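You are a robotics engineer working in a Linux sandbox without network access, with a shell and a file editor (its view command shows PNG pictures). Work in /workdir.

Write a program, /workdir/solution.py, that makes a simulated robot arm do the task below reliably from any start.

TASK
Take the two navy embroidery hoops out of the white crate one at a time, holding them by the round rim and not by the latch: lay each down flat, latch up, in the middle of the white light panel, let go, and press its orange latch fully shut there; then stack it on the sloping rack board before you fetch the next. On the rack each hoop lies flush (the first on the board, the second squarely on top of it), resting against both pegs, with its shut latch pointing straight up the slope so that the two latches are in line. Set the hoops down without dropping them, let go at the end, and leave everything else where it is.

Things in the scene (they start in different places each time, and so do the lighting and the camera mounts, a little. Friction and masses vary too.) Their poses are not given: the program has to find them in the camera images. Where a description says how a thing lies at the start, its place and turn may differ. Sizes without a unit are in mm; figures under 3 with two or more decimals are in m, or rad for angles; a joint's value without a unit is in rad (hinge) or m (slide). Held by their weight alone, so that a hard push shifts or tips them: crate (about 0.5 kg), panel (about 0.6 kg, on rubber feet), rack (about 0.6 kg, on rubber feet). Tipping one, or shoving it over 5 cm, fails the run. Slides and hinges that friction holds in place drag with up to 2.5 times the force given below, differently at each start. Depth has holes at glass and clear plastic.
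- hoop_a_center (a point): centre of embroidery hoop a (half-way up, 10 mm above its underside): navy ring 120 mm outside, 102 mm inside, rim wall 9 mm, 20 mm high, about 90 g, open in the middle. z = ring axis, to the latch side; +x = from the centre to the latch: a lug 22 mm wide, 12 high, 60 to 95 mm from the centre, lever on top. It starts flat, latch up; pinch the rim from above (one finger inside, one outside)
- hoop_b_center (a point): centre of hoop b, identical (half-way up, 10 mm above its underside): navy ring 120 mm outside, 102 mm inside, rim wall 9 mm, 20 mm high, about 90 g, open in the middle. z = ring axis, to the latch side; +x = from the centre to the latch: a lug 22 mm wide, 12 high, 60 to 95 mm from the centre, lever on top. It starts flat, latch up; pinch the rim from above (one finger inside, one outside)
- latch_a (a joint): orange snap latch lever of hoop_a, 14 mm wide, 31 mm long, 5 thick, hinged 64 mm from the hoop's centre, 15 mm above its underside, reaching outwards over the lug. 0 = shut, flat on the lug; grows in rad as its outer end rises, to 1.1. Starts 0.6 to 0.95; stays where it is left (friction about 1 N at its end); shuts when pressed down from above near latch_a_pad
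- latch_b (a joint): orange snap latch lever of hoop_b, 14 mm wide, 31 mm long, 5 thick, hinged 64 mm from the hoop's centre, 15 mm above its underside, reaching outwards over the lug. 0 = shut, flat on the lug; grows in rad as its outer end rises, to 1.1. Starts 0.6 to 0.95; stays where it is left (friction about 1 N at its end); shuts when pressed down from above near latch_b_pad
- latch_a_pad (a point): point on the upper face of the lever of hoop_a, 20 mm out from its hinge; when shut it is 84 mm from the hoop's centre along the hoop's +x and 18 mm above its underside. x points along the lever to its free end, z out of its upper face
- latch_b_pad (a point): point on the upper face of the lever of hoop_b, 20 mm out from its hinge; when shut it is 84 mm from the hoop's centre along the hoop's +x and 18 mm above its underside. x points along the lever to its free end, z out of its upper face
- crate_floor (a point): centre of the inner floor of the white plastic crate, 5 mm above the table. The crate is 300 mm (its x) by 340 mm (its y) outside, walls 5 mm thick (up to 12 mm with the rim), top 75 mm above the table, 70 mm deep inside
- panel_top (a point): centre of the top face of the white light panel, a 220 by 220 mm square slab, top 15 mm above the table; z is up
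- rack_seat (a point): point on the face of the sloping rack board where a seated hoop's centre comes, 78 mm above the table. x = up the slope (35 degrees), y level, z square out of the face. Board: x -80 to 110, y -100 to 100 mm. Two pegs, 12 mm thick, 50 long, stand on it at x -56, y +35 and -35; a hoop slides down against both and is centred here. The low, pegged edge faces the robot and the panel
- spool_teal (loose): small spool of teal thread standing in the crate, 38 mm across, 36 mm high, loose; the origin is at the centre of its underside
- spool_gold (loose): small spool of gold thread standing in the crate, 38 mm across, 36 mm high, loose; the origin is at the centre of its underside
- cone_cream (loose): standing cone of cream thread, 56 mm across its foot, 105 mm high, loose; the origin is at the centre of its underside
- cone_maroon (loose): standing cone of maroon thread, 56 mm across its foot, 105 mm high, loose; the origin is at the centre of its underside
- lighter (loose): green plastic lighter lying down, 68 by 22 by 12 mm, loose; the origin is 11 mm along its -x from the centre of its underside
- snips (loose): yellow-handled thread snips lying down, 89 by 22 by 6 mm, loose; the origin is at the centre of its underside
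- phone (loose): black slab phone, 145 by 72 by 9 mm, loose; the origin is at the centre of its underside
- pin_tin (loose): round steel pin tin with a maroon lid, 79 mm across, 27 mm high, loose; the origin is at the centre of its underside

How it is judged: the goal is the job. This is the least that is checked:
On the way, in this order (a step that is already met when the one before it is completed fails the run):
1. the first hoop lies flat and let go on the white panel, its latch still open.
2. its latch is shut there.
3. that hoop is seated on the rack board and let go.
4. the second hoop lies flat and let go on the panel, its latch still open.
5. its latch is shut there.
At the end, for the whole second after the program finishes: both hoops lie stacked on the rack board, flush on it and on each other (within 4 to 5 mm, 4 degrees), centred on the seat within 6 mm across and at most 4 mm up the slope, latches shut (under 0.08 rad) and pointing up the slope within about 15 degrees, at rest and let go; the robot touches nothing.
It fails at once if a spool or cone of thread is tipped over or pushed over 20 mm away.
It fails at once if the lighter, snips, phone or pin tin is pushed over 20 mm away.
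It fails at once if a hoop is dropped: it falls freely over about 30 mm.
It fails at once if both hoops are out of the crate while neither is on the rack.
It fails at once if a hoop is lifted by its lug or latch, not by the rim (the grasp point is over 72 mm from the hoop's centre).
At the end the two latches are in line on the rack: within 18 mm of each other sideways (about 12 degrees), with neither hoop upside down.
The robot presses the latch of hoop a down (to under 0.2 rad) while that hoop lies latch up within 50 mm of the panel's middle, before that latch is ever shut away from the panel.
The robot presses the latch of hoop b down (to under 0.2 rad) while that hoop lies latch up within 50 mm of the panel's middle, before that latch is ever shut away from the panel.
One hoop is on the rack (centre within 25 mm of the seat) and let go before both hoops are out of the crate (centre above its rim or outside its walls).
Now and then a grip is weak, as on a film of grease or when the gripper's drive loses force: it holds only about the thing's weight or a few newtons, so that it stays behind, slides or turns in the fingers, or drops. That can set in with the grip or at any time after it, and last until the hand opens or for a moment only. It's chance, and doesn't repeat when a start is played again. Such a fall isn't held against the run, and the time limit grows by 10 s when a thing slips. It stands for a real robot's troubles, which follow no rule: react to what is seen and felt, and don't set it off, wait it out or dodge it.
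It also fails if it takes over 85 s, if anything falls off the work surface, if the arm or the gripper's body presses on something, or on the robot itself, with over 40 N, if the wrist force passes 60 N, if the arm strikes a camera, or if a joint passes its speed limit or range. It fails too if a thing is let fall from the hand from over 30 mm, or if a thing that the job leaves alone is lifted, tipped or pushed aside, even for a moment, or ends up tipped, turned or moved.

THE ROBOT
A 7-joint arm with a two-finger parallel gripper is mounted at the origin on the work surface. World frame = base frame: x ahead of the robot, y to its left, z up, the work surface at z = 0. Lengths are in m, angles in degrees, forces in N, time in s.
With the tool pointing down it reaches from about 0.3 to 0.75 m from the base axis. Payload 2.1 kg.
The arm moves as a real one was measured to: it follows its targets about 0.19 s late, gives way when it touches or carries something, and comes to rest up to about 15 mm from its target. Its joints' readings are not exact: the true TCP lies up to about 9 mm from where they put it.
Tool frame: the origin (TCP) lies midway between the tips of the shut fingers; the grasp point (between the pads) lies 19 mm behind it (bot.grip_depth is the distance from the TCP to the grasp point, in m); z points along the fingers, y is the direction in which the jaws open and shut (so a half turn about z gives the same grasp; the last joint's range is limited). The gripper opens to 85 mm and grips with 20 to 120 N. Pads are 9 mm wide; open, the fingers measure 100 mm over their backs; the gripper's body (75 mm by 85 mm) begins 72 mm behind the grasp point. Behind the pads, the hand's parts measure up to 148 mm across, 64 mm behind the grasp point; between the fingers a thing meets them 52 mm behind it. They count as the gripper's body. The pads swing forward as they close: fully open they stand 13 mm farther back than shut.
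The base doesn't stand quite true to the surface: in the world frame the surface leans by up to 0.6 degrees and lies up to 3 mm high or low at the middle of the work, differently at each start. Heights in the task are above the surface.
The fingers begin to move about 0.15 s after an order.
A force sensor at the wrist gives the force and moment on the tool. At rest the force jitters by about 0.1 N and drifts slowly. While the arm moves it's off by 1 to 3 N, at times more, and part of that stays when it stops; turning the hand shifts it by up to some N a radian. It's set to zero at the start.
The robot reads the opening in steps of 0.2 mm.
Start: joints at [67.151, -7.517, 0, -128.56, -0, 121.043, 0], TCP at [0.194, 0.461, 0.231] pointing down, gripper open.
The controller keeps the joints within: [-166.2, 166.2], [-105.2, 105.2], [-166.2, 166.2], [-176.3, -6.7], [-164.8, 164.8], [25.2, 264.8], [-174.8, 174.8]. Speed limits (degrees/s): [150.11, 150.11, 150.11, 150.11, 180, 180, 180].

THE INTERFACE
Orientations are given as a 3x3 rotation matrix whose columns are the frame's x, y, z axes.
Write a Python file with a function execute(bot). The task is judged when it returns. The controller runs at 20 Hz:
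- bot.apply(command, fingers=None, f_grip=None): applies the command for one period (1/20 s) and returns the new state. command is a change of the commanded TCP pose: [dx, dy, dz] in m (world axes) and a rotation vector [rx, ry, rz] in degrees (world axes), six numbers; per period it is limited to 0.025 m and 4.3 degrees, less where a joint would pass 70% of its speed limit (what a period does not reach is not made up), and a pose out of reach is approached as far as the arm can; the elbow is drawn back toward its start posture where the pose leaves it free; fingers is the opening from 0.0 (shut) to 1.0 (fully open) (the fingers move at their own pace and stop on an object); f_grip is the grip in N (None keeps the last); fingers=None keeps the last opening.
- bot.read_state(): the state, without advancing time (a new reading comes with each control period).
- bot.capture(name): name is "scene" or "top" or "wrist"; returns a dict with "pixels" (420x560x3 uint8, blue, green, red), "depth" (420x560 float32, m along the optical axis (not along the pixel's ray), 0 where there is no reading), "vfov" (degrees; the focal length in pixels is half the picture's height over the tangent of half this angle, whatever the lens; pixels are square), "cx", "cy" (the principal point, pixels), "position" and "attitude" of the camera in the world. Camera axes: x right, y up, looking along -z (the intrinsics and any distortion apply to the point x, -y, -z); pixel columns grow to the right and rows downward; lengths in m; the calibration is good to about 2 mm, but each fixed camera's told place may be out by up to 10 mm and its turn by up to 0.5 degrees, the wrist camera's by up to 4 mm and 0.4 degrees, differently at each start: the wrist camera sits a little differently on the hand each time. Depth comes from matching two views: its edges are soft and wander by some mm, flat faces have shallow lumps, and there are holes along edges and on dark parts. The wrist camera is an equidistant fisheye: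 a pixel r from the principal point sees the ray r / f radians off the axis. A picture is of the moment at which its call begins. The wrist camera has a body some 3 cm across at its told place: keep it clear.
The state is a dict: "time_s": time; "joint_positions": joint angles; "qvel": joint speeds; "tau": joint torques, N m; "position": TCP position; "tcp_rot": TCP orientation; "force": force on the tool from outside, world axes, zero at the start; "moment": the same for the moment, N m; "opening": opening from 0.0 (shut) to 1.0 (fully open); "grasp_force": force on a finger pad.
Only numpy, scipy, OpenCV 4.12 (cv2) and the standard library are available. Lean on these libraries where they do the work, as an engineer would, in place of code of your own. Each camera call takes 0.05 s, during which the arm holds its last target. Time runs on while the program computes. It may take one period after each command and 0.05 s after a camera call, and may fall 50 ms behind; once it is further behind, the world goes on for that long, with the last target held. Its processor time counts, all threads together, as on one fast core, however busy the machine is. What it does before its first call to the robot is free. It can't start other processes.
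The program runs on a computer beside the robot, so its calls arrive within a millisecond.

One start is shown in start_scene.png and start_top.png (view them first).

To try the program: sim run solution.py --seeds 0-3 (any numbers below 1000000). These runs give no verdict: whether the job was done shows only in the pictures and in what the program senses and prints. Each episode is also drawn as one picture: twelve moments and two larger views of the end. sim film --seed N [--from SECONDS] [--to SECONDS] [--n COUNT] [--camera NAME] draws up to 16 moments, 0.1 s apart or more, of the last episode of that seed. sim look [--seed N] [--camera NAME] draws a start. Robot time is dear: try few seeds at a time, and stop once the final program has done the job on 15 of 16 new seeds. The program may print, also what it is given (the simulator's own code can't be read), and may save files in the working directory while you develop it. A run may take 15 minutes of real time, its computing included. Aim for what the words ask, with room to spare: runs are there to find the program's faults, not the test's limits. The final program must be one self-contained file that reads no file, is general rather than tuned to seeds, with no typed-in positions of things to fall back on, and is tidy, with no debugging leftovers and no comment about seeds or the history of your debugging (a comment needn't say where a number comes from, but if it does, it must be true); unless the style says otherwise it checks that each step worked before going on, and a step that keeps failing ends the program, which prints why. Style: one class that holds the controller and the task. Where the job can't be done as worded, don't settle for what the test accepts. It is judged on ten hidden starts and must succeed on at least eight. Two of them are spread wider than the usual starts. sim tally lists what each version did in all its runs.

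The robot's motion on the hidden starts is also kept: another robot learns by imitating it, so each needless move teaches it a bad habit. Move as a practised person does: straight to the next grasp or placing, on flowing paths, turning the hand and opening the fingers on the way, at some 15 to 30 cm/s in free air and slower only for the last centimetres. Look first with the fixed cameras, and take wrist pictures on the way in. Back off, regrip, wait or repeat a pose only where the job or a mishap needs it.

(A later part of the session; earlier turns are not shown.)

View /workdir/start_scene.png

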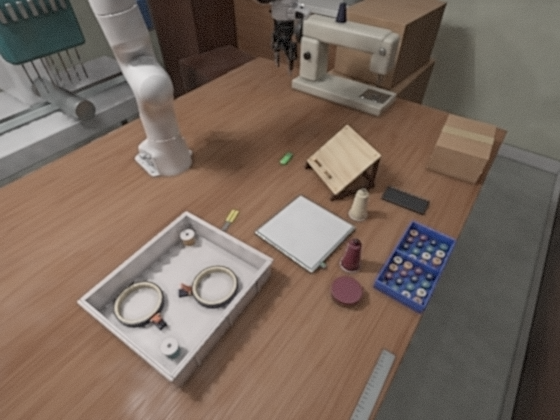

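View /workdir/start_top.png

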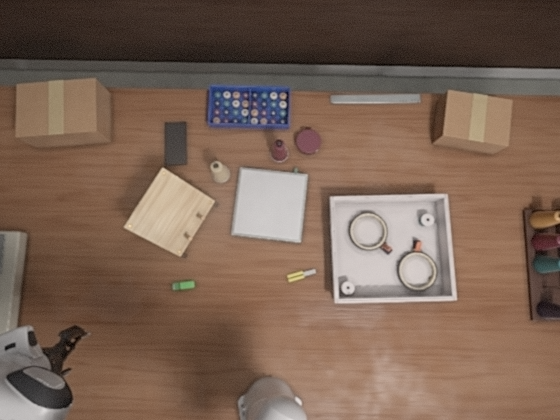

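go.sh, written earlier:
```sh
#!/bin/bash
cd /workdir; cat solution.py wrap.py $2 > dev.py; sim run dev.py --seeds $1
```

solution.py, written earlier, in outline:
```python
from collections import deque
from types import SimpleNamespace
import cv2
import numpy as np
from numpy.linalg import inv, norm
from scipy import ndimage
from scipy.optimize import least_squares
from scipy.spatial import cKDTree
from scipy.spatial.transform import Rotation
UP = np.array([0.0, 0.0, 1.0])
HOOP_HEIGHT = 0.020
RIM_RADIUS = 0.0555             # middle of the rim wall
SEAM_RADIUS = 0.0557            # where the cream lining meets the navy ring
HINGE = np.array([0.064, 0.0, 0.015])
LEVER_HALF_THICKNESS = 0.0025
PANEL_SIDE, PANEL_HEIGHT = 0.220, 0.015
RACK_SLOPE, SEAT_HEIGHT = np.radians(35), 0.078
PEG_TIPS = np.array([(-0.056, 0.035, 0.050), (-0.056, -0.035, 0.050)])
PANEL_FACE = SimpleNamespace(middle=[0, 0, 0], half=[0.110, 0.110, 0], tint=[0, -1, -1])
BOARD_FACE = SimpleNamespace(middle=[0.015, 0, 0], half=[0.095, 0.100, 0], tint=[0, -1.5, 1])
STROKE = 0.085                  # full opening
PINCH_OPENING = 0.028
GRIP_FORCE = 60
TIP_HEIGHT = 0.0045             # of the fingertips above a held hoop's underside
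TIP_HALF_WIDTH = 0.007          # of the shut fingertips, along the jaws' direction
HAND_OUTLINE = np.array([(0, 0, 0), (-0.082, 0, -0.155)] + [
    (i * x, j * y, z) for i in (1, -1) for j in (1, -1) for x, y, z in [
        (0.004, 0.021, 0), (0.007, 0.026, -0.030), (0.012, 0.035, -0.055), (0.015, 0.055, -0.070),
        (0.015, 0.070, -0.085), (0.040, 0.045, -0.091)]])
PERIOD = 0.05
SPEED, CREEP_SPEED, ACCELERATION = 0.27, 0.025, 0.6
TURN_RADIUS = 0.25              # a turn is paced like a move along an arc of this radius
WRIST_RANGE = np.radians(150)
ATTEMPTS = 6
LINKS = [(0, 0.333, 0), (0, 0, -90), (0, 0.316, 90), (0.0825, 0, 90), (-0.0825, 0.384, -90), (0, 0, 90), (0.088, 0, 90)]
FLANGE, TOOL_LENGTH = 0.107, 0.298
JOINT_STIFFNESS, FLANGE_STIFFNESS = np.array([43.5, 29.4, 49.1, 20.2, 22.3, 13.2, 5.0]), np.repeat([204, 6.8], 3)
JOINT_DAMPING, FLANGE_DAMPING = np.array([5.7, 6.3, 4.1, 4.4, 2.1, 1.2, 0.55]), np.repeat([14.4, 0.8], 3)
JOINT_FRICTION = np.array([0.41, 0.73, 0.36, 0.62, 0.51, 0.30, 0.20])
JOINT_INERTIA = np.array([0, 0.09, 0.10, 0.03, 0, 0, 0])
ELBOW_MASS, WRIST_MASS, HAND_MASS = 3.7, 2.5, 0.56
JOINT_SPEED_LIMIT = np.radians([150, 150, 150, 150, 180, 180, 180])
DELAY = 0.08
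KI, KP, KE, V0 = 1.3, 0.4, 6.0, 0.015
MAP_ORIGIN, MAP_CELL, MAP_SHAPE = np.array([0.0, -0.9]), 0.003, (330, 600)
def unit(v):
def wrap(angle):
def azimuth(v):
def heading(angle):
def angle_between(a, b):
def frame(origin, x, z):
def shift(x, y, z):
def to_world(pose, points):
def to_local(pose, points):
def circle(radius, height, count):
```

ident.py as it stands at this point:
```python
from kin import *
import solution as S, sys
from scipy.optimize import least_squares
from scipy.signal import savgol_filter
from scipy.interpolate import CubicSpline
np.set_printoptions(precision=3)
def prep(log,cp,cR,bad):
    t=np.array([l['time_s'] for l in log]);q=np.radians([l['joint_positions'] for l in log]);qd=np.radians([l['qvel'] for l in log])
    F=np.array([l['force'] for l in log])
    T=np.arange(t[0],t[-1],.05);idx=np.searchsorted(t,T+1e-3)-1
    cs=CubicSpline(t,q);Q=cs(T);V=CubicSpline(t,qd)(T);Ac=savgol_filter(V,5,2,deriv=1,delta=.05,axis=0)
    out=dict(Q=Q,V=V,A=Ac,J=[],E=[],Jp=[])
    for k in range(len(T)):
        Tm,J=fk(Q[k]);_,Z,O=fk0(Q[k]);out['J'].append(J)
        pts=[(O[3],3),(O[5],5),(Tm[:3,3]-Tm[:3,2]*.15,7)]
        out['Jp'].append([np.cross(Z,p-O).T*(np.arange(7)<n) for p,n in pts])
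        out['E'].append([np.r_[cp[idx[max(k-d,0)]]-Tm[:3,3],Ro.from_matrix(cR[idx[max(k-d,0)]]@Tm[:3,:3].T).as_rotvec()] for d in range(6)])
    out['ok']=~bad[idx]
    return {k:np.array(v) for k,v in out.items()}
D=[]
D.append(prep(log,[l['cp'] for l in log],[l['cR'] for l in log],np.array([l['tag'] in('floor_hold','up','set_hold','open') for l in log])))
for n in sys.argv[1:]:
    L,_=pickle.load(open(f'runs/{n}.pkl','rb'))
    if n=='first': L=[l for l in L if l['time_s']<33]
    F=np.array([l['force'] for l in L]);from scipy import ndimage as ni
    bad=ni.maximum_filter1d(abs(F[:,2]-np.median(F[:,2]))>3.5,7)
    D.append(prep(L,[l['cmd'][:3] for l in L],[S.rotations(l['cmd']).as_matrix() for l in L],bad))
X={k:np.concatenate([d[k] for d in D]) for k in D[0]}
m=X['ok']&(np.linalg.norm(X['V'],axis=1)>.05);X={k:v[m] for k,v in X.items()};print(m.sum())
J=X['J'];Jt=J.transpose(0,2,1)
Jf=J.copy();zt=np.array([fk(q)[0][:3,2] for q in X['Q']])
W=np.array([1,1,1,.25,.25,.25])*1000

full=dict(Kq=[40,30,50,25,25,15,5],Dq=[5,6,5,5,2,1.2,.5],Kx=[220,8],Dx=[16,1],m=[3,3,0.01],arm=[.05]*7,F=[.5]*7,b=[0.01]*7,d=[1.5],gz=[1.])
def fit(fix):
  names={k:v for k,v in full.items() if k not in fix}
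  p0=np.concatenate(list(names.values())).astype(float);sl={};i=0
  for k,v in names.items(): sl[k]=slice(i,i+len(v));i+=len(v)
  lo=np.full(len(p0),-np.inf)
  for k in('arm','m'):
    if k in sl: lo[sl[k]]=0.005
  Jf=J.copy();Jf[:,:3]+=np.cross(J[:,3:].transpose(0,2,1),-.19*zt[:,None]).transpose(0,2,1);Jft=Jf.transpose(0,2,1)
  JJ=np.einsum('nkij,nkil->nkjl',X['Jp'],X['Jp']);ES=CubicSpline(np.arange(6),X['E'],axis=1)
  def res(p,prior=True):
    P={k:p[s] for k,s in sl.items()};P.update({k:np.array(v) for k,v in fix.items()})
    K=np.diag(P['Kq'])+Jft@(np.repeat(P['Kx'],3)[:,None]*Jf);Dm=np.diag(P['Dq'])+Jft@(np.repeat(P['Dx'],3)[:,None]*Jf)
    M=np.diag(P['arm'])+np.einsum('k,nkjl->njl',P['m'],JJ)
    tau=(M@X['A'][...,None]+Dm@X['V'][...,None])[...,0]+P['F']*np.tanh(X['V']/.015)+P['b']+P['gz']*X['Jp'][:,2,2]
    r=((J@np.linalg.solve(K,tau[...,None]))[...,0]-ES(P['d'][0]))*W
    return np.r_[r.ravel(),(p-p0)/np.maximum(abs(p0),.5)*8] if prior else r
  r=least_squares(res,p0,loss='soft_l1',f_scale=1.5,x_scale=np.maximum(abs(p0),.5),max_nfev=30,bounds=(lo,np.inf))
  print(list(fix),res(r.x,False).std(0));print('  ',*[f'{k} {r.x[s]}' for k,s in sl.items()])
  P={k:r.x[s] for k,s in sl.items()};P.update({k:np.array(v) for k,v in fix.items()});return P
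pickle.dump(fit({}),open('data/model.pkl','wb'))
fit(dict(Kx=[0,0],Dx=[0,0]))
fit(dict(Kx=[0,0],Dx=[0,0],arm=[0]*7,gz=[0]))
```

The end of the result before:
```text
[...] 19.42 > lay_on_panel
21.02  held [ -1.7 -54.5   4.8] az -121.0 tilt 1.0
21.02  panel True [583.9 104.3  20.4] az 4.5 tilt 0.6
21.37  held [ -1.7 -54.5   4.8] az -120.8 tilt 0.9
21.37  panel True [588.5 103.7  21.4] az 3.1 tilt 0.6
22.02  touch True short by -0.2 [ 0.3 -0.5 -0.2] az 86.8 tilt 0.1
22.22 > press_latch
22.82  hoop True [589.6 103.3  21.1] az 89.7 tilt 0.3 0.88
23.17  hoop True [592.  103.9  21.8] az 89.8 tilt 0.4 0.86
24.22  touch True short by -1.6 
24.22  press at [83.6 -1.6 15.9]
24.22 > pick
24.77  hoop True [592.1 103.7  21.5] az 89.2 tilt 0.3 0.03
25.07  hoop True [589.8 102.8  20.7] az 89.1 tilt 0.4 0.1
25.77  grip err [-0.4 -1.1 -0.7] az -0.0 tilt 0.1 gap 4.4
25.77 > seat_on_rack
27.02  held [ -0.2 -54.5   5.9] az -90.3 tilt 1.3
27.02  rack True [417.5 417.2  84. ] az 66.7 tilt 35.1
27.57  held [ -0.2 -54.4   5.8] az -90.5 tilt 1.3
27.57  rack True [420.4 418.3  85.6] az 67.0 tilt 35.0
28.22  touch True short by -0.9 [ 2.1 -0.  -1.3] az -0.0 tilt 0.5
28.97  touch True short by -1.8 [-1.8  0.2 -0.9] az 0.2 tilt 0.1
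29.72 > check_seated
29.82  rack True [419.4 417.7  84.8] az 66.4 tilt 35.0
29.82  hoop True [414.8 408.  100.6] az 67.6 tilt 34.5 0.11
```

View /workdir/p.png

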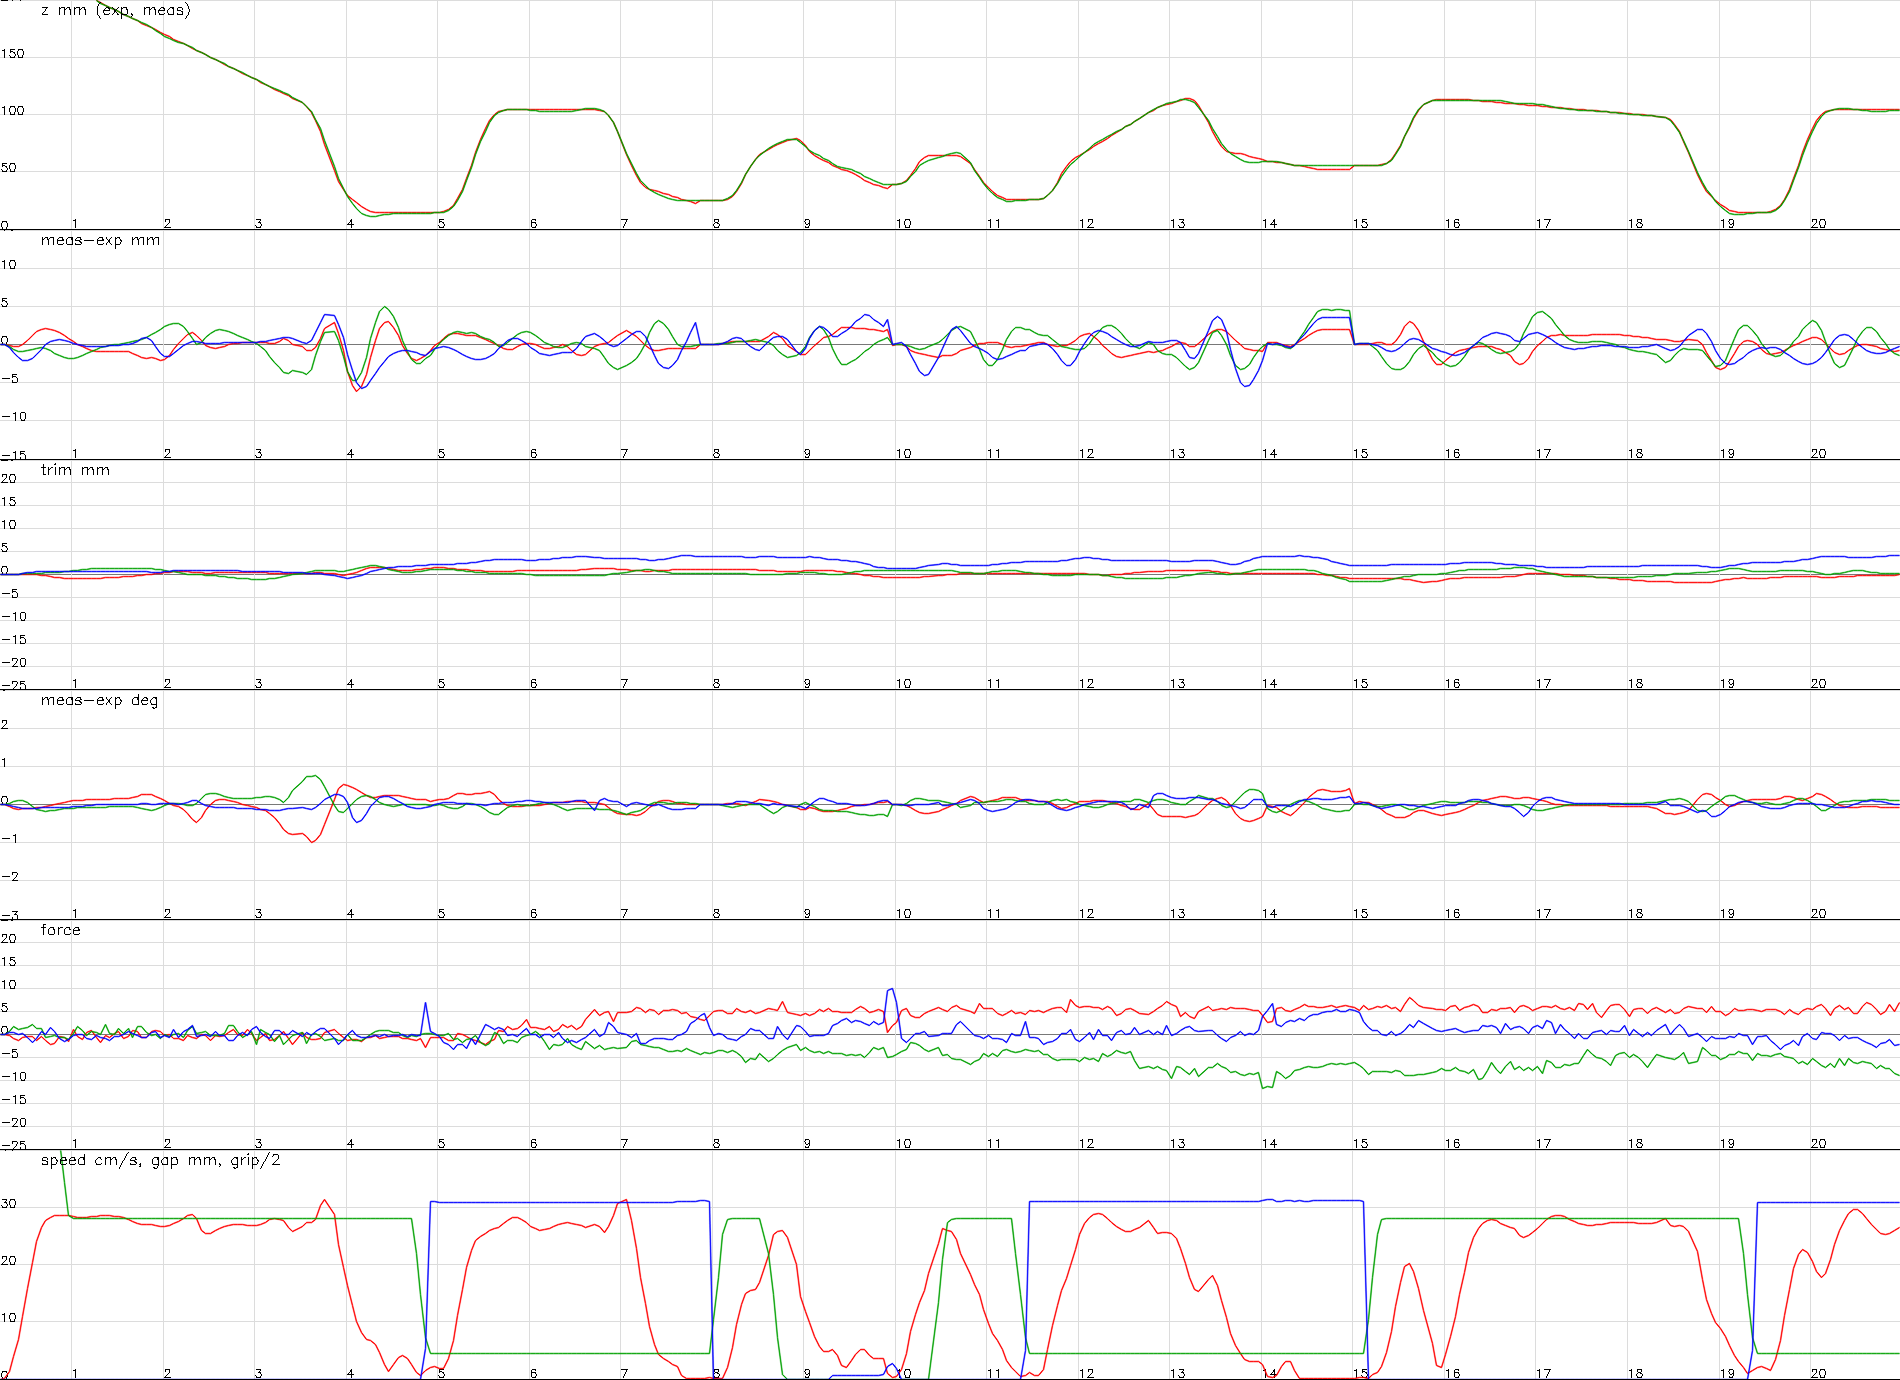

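```bash
cd /workdir; cat > rv.py <<'E'
from solution import *
import pickle,glob
np.set_printoptions(suppress=True,precision=1,linewidth=200)
def load(h):
    pics=sum([pickle.load(open(f,'rb')) for f in sorted(glob.glob(f'runs/{h}_*.pics'),key=lambda f:int(f[:-5].split('_')[1]))],[])
    w=pics[0];s=w['state'];tool=frame(s['position'],s['tcp_rot'][:,0],s['tcp_rot'][:,2]);rays=pixel_rays(w,True);told=inv(tool)@camera_pose(w)
    mount=shift(*-wrist_camera_error(make_view(w,rays,told,True).points[w['depth']>0]))@told
    def wv(w):
        tool=camera_pose(w)@inv(told);v=make_view(w,rays,tool@mount,True);v.tool=tool;return v
    return pics,wv
def sheet(pics,name='a.png',n=4):
    ims=[cv2.putText(p['pixels'].copy(),'%.1f %s'%(p['t'],p['tag']),(5,20),0,.7,(0,255,0),2) for p in pics]
    while len(ims)%n: ims.append(ims[0]*0)
    cv2.imwrite(name,np.vstack([np.hstack(ims[i:i+n]) for i in range(0,len(ims),n)]))
E
python3 -c "
from rv import *
pics,wv=load('d8777f')
sheet(pics[2:14])
rows=[]
for i in (9,11,12):
  p=pics[i];v=wv(p);h,lv=find_hoop(v,v.tool,.2);l=to_local(h,v.points)*1e3
  m=(abs(l[...,1])<4)&v.valid
  print(p['t'],lv,np.array([np.median(l[m&(abs(l[...,0]-r)<1)&(l[...,2]>5)&(l[...,2]<30),2]) for r in range(54,96,3)]))
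  r,c=np.argwhere(norm(l-[80,0,17],axis=2)<3).mean(0).astype(int);rows.append(cv2.resize(p['pixels'][r-45:r+45,c-45:c+45],None,fx=6,fy=6,interpolation=cv2.INTER_CUBIC))
cv2.imwrite('b.png',np.hstack(rows))
"; ./go.sh 1-4
```

View /workdir/a.png

View /workdir/b.png

```text
10.7167 0.07686747875142802 [21.  20.5 18.8 19.  18.6 18.6 18.5 18.7 18.5 18.9 19.3 19.5 19.  18.4]
13.3167 0.09393904782934118 [20.9 20.4 19.  19.3 19.  18.9 18.9 18.9 18.9 19.  19.5 19.3 19.8 18.4]
15.7667 0.0913985991245482 [21.  20.6 19.4 18.9 18.9 18.7 18.7 18.7 18.8 19.  19.3 19.8 19.1 17.8]
seed 1: ran (30.42 s, 0.12 s of it while the program computed)
  peaks (forces smoothed over 0.04 s; joint_speed as a share of its limit): {'wrist_N': 10.59, 'joint_speed': 0.6}
  printed:
    7.6 s, hoop 1: the hoop does not lie latch up in the middle of the panel
    15.1 SEATED [-0.4 -0.  -0.3] az 0.5 tilt 0.4 lever 0.08
    28.9 SEATED [-0.4 -0.2 -0.4] az 0.0 tilt 0.4 lever 0.08
    Both hoops are stacked on the rack.
    id 4d0b15
seed 2: ran (29.62 s, 0.07 s of it while the program computed)
  peaks (forces smoothed over 0.04 s; joint_speed as a share of its limit): {'wrist_N': 12.94, 'joint_speed': 0.64}
  printed:
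    14.2 SEATED [-0.5 -0.5 -0.1] az 1.6 tilt 0.2 lever 0.05
    28.1 SEATED [-0.6 -0.3 -0.1] az 0.1 tilt 0.2 lever 0.05
    Both hoops are stacked on the rack.
    id d8cfe6
seed 3: ran (29.07 s, 0.17 s of it while the program computed)
  peaks (forces smoothed over 0.04 s; joint_speed as a share of its limit): {'wrist_N': 11.6, 'joint_speed': 0.64}
  printed:
    14.5 SEATED [-0.1  0.1 -0.3] az 0.4 tilt 0.3 lever None
    27.5 SEATED [-0.1  0.1 -0.4] az 0.3 tilt 0.4 lever None
    Both hoops are stacked on the rack.
    id 85e24e
seed 4: ran (31.56 s, 0.11 s of it while the program computed)
  peaks (forces smoothed over 0.04 s; joint_speed as a share of its limit): {'wrist_N': 12.88, 'joint_speed': 0.57}
  printed:
    4.7 s, hoop 1: the hoop slipped out of the fingers
    17.0 SEATED [-0.1 -0.2 -0.3] az 0.6 tilt 0.4 lever 0.08
    30.0 SEATED [-0.2 -0.2 -0.3] az -0.2 tilt 0.4 lever 0.07
    Both hoops are stacked on the rack.
    id 422642
seed 1 drawn, picture: /workdir/pics/film_23_1.png
seed 2 drawn, picture: /workdir/pics/film_23_2.png
seed 3 drawn, picture: /workdir/pics/film_23_3.png
seed 4 drawn, picture: /workdir/pics/film_23_4.png
4 run
```

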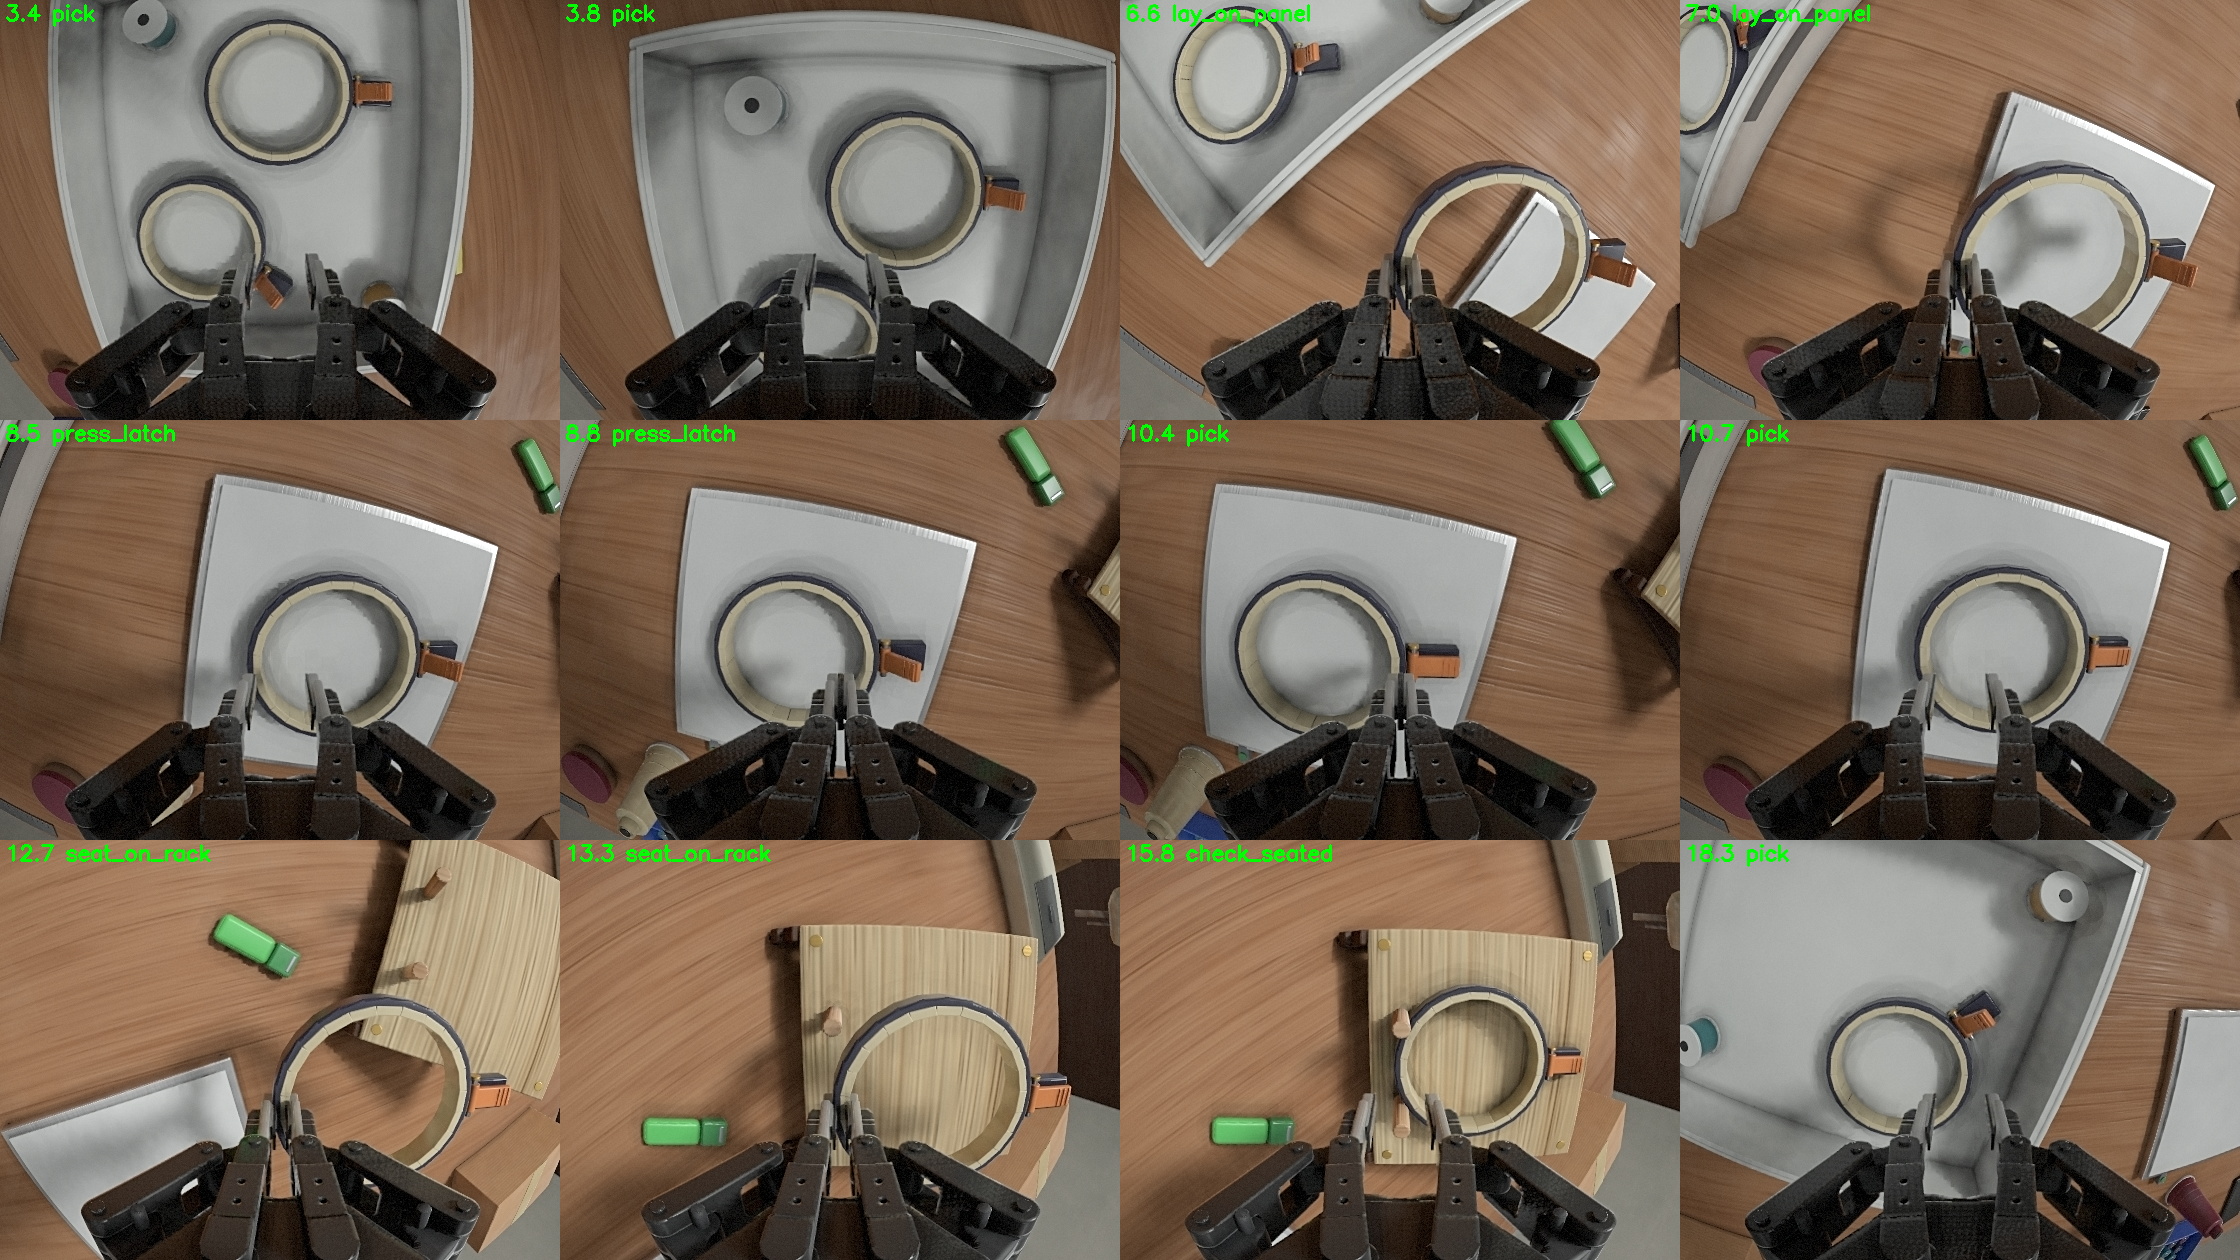

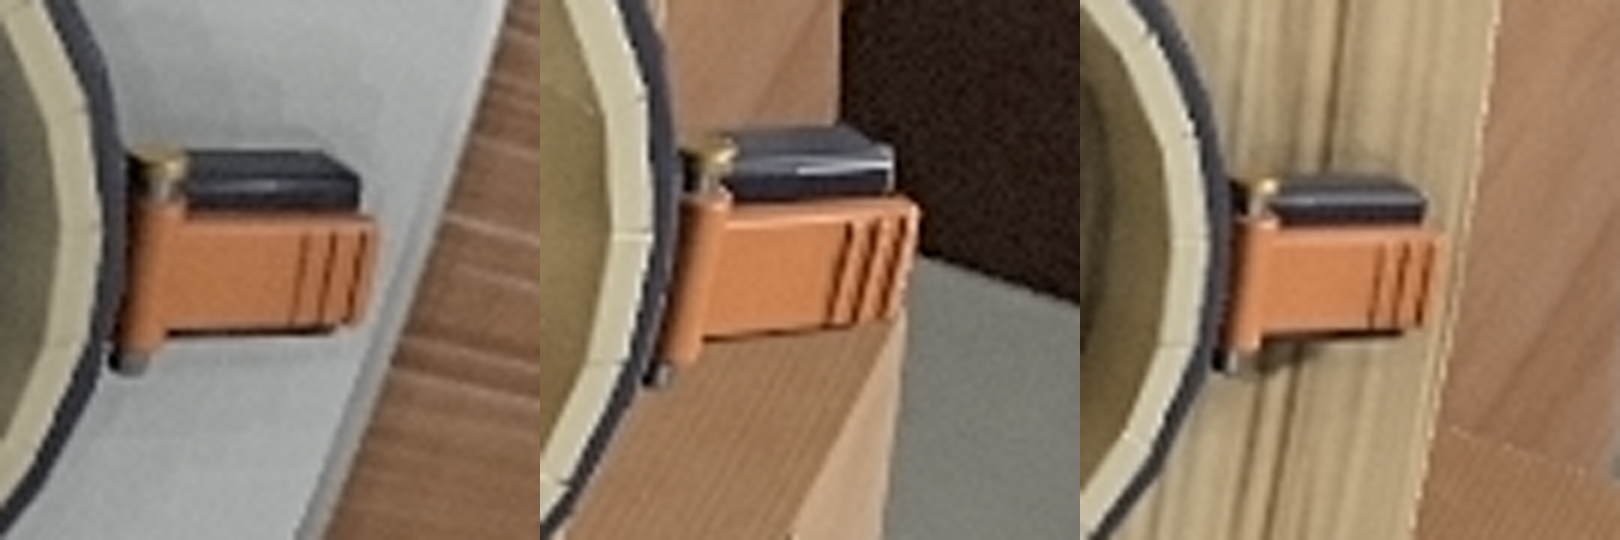

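```bash
cd /workdir; head -32 runs/4d0b15.txt; head -24 runs/422642.txt; python3 -c "
from rv import *
S=[]
for h in('d8777f','4d0b15','d8cfe6','85e24e','422642'):
  pics,wv=load(h)
  for p in pics[2:14]:
    v=wv(p);r=find_hoop(v,v.tool,.2)
    if r is None: print(h,p['t'],None);continue
    l=to_local(r[0],v.points)*1e3;rr=norm(l[...,:2],axis=2)
    m=(rr>68)&(rr<92)&(l[...,2]>15)&(l[...,2]<43)&v.valid&(v.lab[...,1]>6)
    print(h,'%.1f'%p['t'],r[1] and round(r[1],2),m.sum(),np.median(v.lab[m],0) if m.sum() else '')
    if r[1] is None: S.append(p)
sheet(S[:12])
log,_=pickle.load(open('runs/422642.pkl','rb'))
for l in log:
  if 3.9<l['time_s']<4.9: print('%.2f'%l['time_s'],l['position']*1e3,l['force'],'%.1f %.0f'%(l['opening']*85,l['grasp_force']))
"
```

View /workdir/a.png

```text
 0.00  plan cost 1.5 grip 165 bearing 90
 0.00  plan cost 1.6 grip -150 bearing 90
 0.00 seat [538.4 462.2  77.8] az 50.0 tilt 34.8 skew 9 hoop [ 603.  -168.    -0.7] az 160.5 tilt 0.5
 0.00  plan cost 1.5 grip 165 bearing 90
 0.00 > pick
 3.12  hoop True [ 616.6 -187.9    8. ] az 160.5 tilt 0.4 None
 3.48  hoop True [ 613.7 -189.7    7.1] az 160.5 tilt 1.1 None
 4.28  grip err [-0.1 -0.3  0.6] az -0.0 tilt 0.2 gap 5.4
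 4.28 > lay_on_panel
 5.58  held [ -0.5 -56.4   4.5] az -105.0 tilt 0.5
 5.58  panel True [581.7 112.1  15.9] az 8.0 tilt 0.5
 5.92  held [ -0.6 -56.3   4.5] az -105.0 tilt 0.5
 5.92  panel True [583.4 115.4  16.6] az 7.7 tilt 0.5
 6.58  touch True short by 0.2 [ 0.1 -1.3  0.1] az 82.2 tilt 0.1
 6.78 > press_latch
 7.33  hoop True [584.3 114.2  16.8] az 89.9 tilt 0.5 None
 7.62  hoop True [586.2 114.4  17. ] az 89.9 tilt 0.2 None
 7.62 > recover
 8.32  hoop True [587.2 114.7  17.3] az 92.6 tilt 0.1 0.97
 8.32 > press_latch
 8.78  hoop True [587.1 114.6  17. ] az 91.8 tilt 0.1 0.93
 9.72  touch True short by -0.0 
 9.72  press at [83.4 -1.4 17.5]
 9.72 > pick
10.22  hoop True [586.9 114.4  17.1] az 91.1 tilt 0.1 0.03
10.57  hoop True [584.3 113.7  16.3] az 91.3 tilt 0.4 0.07
11.28  grip err [ 0.3 -0.9  0.4] az -0.1 tilt 0.1 gap 4.6
11.28 > seat_on_rack
12.53  held [  0.2 -54.8   4.2] az -90.1 tilt 7.6
12.53  rack True [548.9 444.6  79.3] az 50.5 tilt 35.1
13.18  held [  0.2 -54.8   4.3] az -90.3 tilt 7.6
13.18  rack True [551.4 444.6  79.9] az 50.7 tilt 35.0
 0.00  plan cost 2.0 grip -150 bearing 105
 0.00  plan cost 1.7 grip 150 bearing 90
 0.00 seat [520.4 343.2  72.6] az 65.0 tilt 34.4 skew 32 hoop [ 516.  -192.     0.2] az 140.5 tilt 0.5
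 0.00  plan cost 1.7 grip 150 bearing 90
 0.00 > pick
 3.06  hoop True [ 528.9 -198.8   11.4] az 143.2 tilt 0.4 0.7
 3.41  hoop True [ 525.9 -200.8   10.7] az 143.7 tilt 0.9 0.71
 4.16  grip err [ 0.9 -1.6  0.4] az -0.0 tilt 0.2 gap 4.6
 4.16 > lay_on_panel
 4.66 > recover
 5.36  hoop True [ 525.7 -196.9   10.2] az 147.1 tilt 1.0 0.69
 5.36  plan cost 1.6 grip 150 bearing 105
 5.36 > pick
 5.71  hoop True [ 525.5 -196.7   10. ] az 147.0 tilt 1.0 0.7
 5.81  hoop True [ 525.5 -196.6   10.1] az 147.3 tilt 1.0 0.74
 6.51  grip err [ 0.6 -0.8  0.1] az -0.0 tilt 0.1 gap 4.4
 6.51 > lay_on_panel
 7.76  held [ -1.  -54.9   4.7] az -120.9 tilt 0.6
 7.76  panel True [519.7  63.4  19.4] az 87.0 tilt 0.5
 8.21  held [ -1.  -54.8   4.7] az -120.6 tilt 0.5
 8.21  panel True [523.7  67.   20.2] az 86.1 tilt 0.5
 8.86  touch True short by -0.2 [ 0.1 -0.2 -0.2] az 18.8 tilt 0.1
 9.06 > press_latch
 9.66  hoop True [525.   67.4  20.1] az 104.6 tilt 0.4 0.72
d8777f 3.4 0.95 485 [93.3 16.8 25.6]
d8777f 3.8 0.96 493 [83.8 15.7 23.4]
d8777f 6.6 0.94 690 [83.6 16.7 23.9]
d8777f 7.0 0.92 746 [79.9 16.6 23.9]
d8777f 8.5 0.93 599 [78.6 15.7 24.4]
d8777f 8.8 0.9 626 [85.9 15.8 24.2]
d8777f 10.4 0.03 728 [127.6  20.7  32.1]
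d8777f 10.7 0.08 561 [132.   19.8  29.4]
d8777f 12.7 0.1 575 [162.8  22.8  34.4]
d8777f 13.3 0.09 554 [153.   21.8  32.3]
d8777f 15.8 0.09 528 [146.7  20.7  32. ]
d8777f 18.3 0.86 494 [91.7 15.2 23.1]
4d0b15 3.1 None 448 [113.4  12.7  17.4]
4d0b15 3.4 None 524 [98.9 13.3 17.7]
4d0b15 5.5 None 765 [92.5 10.5 11.5]
4d0b15 5.9 None 790 [90.  14.1 16.7]
4d0b15 7.3 None 633 [97.8 14.6 17.4]
4d0b15 7.6 None 580 [106.5  15.2  19. ]
4d0b15 8.3 0.97 506 [105.9  16.2  20.9]
4d0b15 8.7 0.93 524 [108.6  16.2  20.5]
4d0b15 10.2 0.03 733 [128.5  21.   27.7]
4d0b15 10.5 0.07 564 [128.3  19.6  25. ]
4d0b15 12.5 0.06 603 [152.2  22.4  32.3]
4d0b15 13.1 0.06 618 [149.   22.5  30.5]
d8cfe6 3.0 None 0 
d8cfe6 3.4 0.71 421 [143.5  21.   33.4]
d8cfe6 5.5 0.67 701 [145.2  20.1  29.8]
d8cfe6 5.8 None 680 [129.5  18.   26. ]
d8cfe6 7.2 0.69 559 [116.5  18.7  27.8]
d8cfe6 7.6 0.72 666 [116.1  20.   31.7]
d8cfe6 9.0 0.05 746 [132.5  21.1  33.7]
d8cfe6 9.4 0.02 550 [136.4  20.9  32.4]
d8cfe6 11.0 0.06 538 [154.5  22.6  34.3]
d8cfe6 11.7 0.07 539 [147.4  20.6  30.6]
d8cfe6 14.1 0.05 510 [139.8  20.2  30.3]
d8cfe6 16.4 None 5 [119.    8.4  11.3]
85e24e 3.1 0.67 461 [99.4 17.2 23.6]
85e24e 3.5 None 532 [148.6  18.1  24. ]
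85e24e 6.0 0.86 551 [98.8 18.1 26.2]
85e24e 6.3 0.66 733 [138.   21.2  29. ]
85e24e 7.8 0.66 676 [119.3  20.4  27.8]
85e24e 8.1 0.63 715 [117.6  20.9  29.9]
85e24e 9.5 None 724 [144.2  20.1  26.9]
85e24e 9.9 0.05 548 [136.9  21.3  29.7]
85e24e 11.5 None 571 [144.1  19.   24.3]
85e24e 12.2 None 559 [159.2  19.3  24.7]
85e24e 14.4 None 477 [145.1  19.5  25.3]
85e24e 16.5 0.87 616 [122.8  21.9  32. ]
422642 3.0 0.7 521 [97.6 16.2 18.6]
422642 3.4 0.71 643 [85.3 16.3 18.5]
422642 5.3 0.69 494 [85.3 15.9 18.1]
422642 5.7 0.7 531 [84.3 15.9 18.3]
422642 5.8 0.74 580 [84.2 16.  18.1]
422642 7.7 0.73 860 [81.7 17.2 19.7]
422642 8.2 0.72 879 [94.8 19.9 23.8]
422642 9.6 0.72 664 [107.6  20.9  25.6]
422642 10.0 0.7 653 [106.8  21.   25.3]
422642 11.5 0.01 724 [109.6  19.7  22.8]
422642 11.9 0.08 539 [114.4  20.8  25.1]
422642 13.5 0.07 556 [141.5  23.4  29.7]
3.91 [ 547.7 -248.6   12.9] [-0.9  2.8 -1. ] 28.1 0
3.96 [ 548.8 -246.9   13.5] [-0.4  2.8 -0.5] 28.1 0
4.01 [ 549.4 -246.2   14.2] [-0.4  3.  -0.3] 22.0 0
4.06 [ 549.4 -246.7   14.8] [-0.5  3.1 -0.4] 14.7 0
4.11 [ 549.  -248.1   15.2] [-0.5  1.9 -1.9] 7.3 10
4.16 [ 548.4 -249.7   15.6] [-1.1  2.  -0.9] 4.6 62
4.21 [ 547.5 -251.5   15.5] [-0.3  2.2 -0.9] 4.6 62
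4.26 [ 546.7 -252.8   15.4] [-0.2  2.1 -1.4] 4.6 62
4.31 [ 546.6 -253.7   16. ] [-1.2  2.1 -2.2] 4.6 62
4.36 [ 546.8 -253.9   17.6] [-0.5  2.6 -2.4] 4.6 62
4.41 [ 547.2 -253.4   21. ] [-0.8  1.7 -2. ] 4.6 62
4.46 [ 547.7 -252.4   26.5] [-0.7  1.9 -3.1] 7.3 12
4.51 [ 548.2 -251.3   34.3] [ 0.4  2.7 -2.1] 7.6 7
4.56 [ 548.6 -250.1   44. ] [-0.6  4.2 -2.6] 7.6 4
4.61 [ 548.8 -249.1   55.1] [ 0.3  2.9 -0.6] 1.7 0
4.66 [ 548.8 -248.3   66.5] [ 1.5  3.4 -0.4] 0.0 0
4.71 [ 548.5 -247.7   77.3] [0.3 2.3 0.5] 0.0 0
4.76 [ 548.1 -247.3   86.8] [0.1 1.8 1.6] 0.0 0
4.81 [ 547.7 -247.2   94.9] [-0.5  1.9  2. ] 0.0 0
4.86 [ 547.5 -247.6  101.2] [-0.   3.5  2.9] 0.0 0
```

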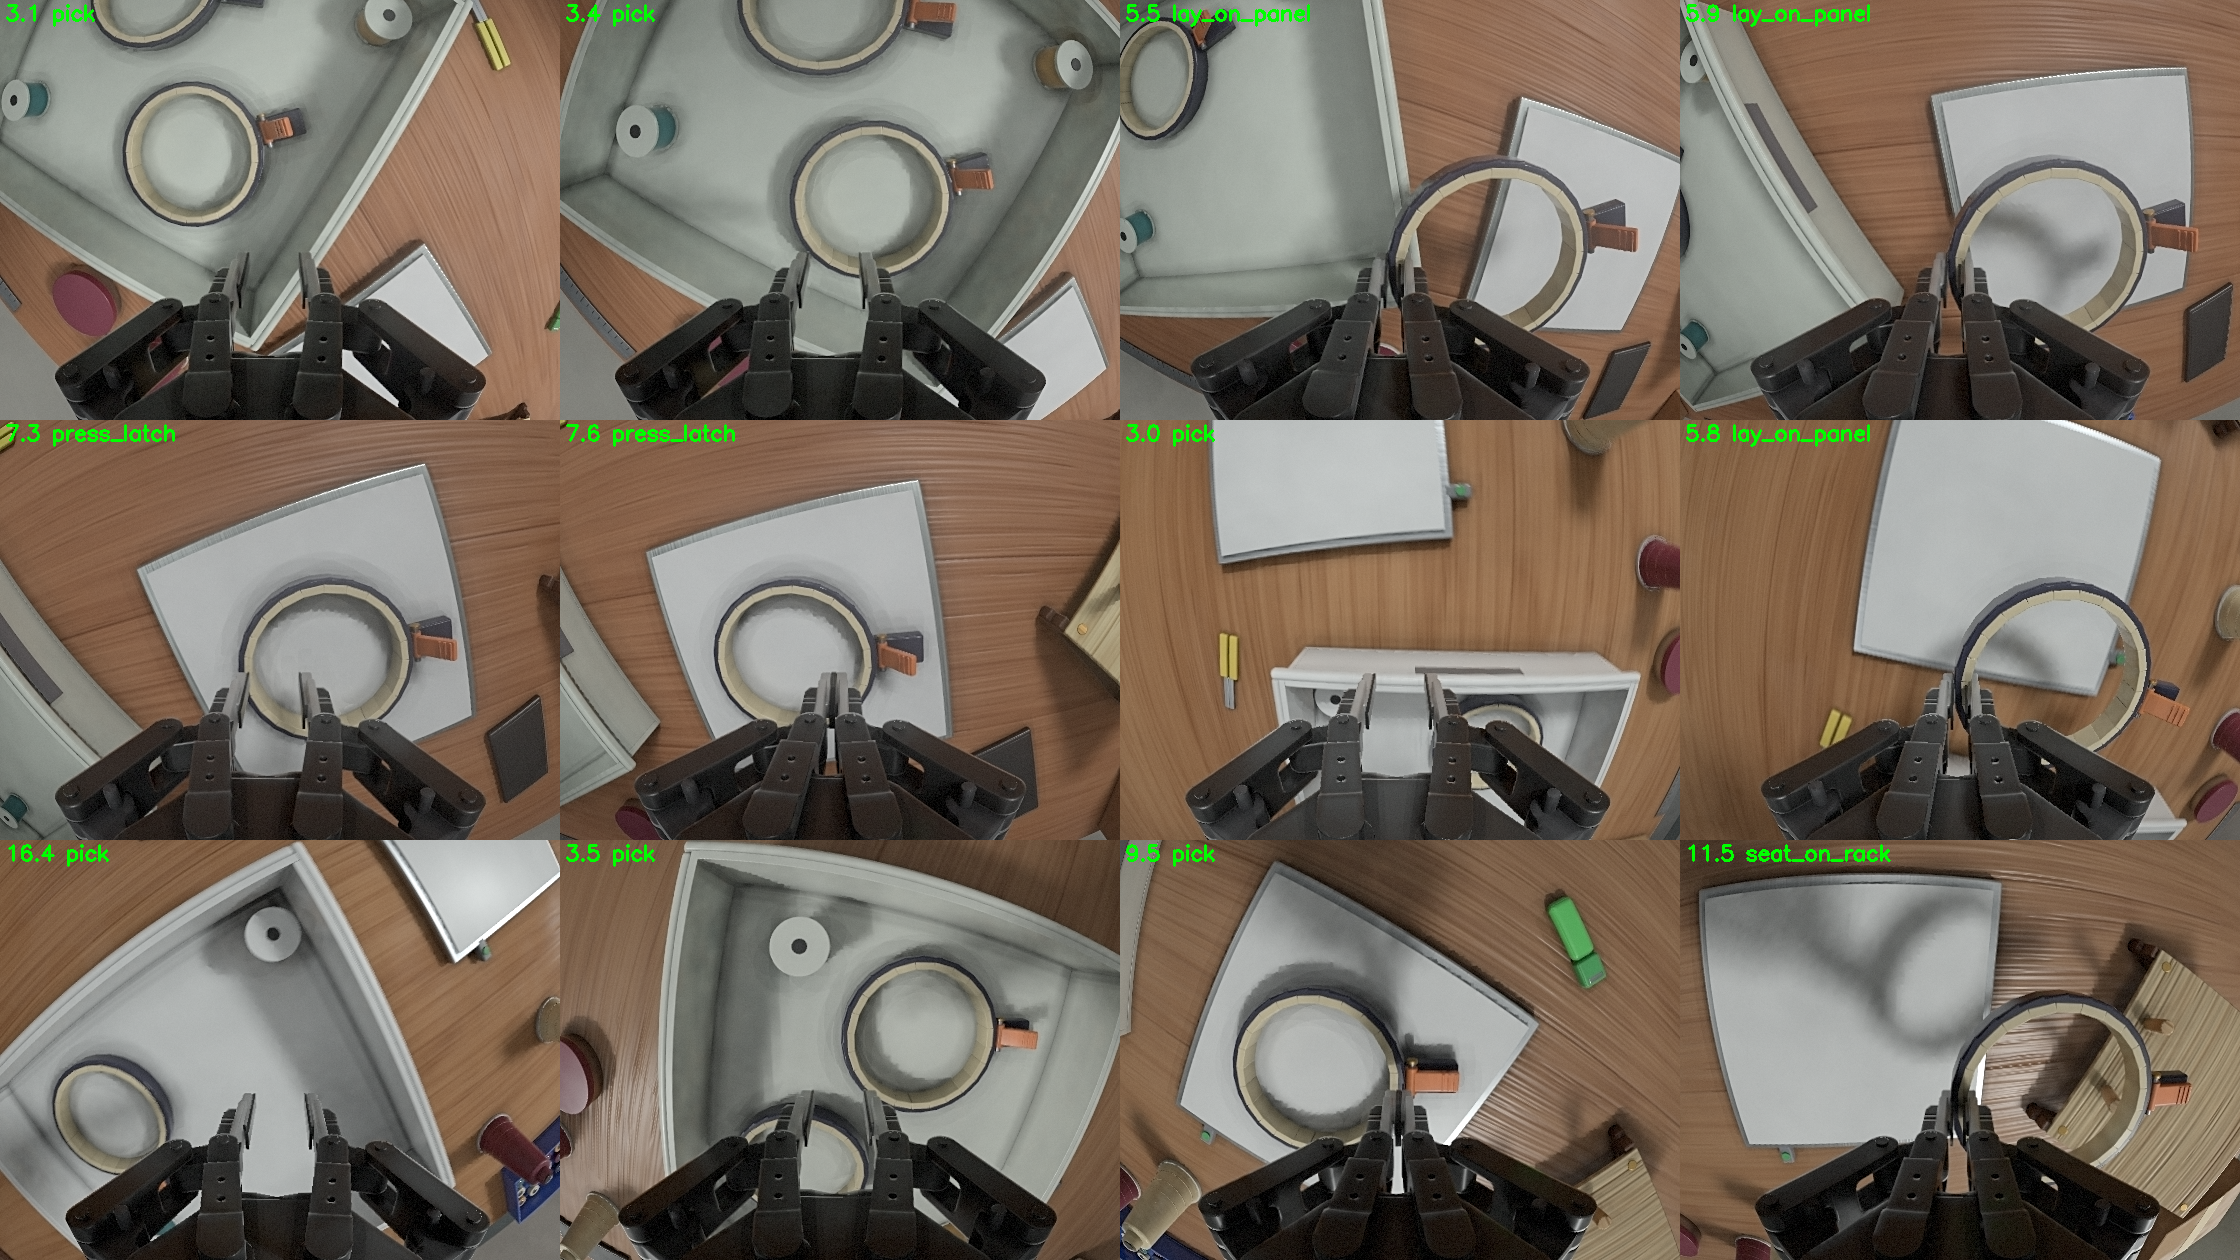

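```bash
cd /workdir; sed -i '/^fit(dict/d' ident.py; python3 ident.py first d8777f 4d0b15 d8cfe6 85e24e 422642; for h in d8777f 4d0b15 d8cfe6 85e24e 422642; do sed 's/^D.append(prep(log.*//; s#data/model.pkl#data/m2.pkl#' ident.py > id2.py; OMP_NUM_THREADS=1 python3 id2.py $h | tail -2; done
```

```text
3179
[] [1.851 2.254 2.186 1.436 1.147 1.261]
   Kq [45.463 31.088 54.938 18.997 23.02  13.944  4.459] Dq [6.258 6.638 5.086 4.066 2.311 1.277 0.537] Kx [212.479   7.004] Dx [15.473  0.849] m [2.692 2.727 0.642] arm [0.08  0.297 0.005 0.03  0.005 0.005 0.005] F [0.446 0.815 0.452 0.617 0.546 0.322 0.178] b [ 0.081 -0.127 -0.062 -0.312  0.072 -0.097 -0.02 ] d [1.513] gz [1.087]
[] [1.64  2.047 2.252 1.405 0.969 1.109]
   Kq [43.607 29.654 59.033 20.727 21.251 10.279  4.444] Dq [6.358 6.05  4.552 4.299 2.173 0.899 0.547] Kx [152.151   6.097] Dx [9.594 0.739] m [3.365 2.439 0.239] arm [0.005 0.176 0.005 0.069 0.005 0.005 0.005] F [0.402 0.78  0.578 0.574 0.492 0.25  0.165] b [ 0.025 -0.023 -0.035 -0.43   0.067 -0.105 -0.007] d [1.475] gz [1.07]
[] [1.675 2.074 2.141 1.325 1.037 1.061]
   Kq [40.109 25.172 57.13  16.334 20.739 13.359  4.757] Dq [6.308 5.832 4.512 3.194 2.064 1.244 0.576] Kx [182.62    7.862] Dx [12.407  0.941] m [2.747 3.051 0.167] arm [0.099 0.134 0.005 0.048 0.005 0.005 0.005] F [0.23  0.73  0.666 0.534 0.556 0.317 0.213] b [-0.064 -0.171 -0.03  -0.294  0.038 -0.071 -0.016] d [1.483] gz [0.829]
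[] [2.085 2.513 2.096 1.413 1.267 1.294]
   Kq [46.39  22.925 61.6   15.301 16.715 15.846  3.801] Dq [5.311 5.157 5.023 3.362 1.744 1.635 0.472] Kx [208.937   6.765] Dx [17.055  0.841] m [2.817 3.12  0.556] arm [0.005 0.133 0.005 0.005 0.014 0.02  0.005] F [0.506 0.572 0.52  0.523 0.391 0.382 0.152] b [ 0.019 -0.281  0.279 -0.06   0.049 -0.062 -0.077] d [1.524] gz [0.7]
[] [1.811 2.279 2.69  1.557 1.001 1.159]
   Kq [40.67  26.149 40.264 17.819 21.242 15.201  4.75 ] Dq [6.533 5.794 4.183 3.989 2.264 1.369 0.59 ] Kx [217.537   7.53 ] Dx [16.206  0.921] m [2.959 3.059 0.337] arm [0.254 0.217 0.005 0.005 0.005 0.005 0.005] F [0.27  0.726 0.376 0.544 0.465 0.371 0.18 ] b [ 0.041 -0.23   0.174 -0.125  0.065 -0.081  0.01 ] d [1.496] gz [0.742]
[] [1.623 1.875 1.937 1.229 0.952 1.14 ]
   Kq [38.927 27.828 61.958 17.162 19.046 13.924  4.012] Dq [5.593 6.074 5.019 3.559 1.953 1.23  0.503] Kx [200.107   6.32 ] Dx [14.253  0.752] m [3.235 3.011 0.302] arm [0.111 0.211 0.005 0.036 0.005 0.005 0.005] F [0.438 0.772 0.688 0.567 0.5   0.309 0.165] b [ 0.036 -0.093 -0.081 -0.275  0.06  -0.115 -0.01 ] d [1.488] gz [1.022]
```

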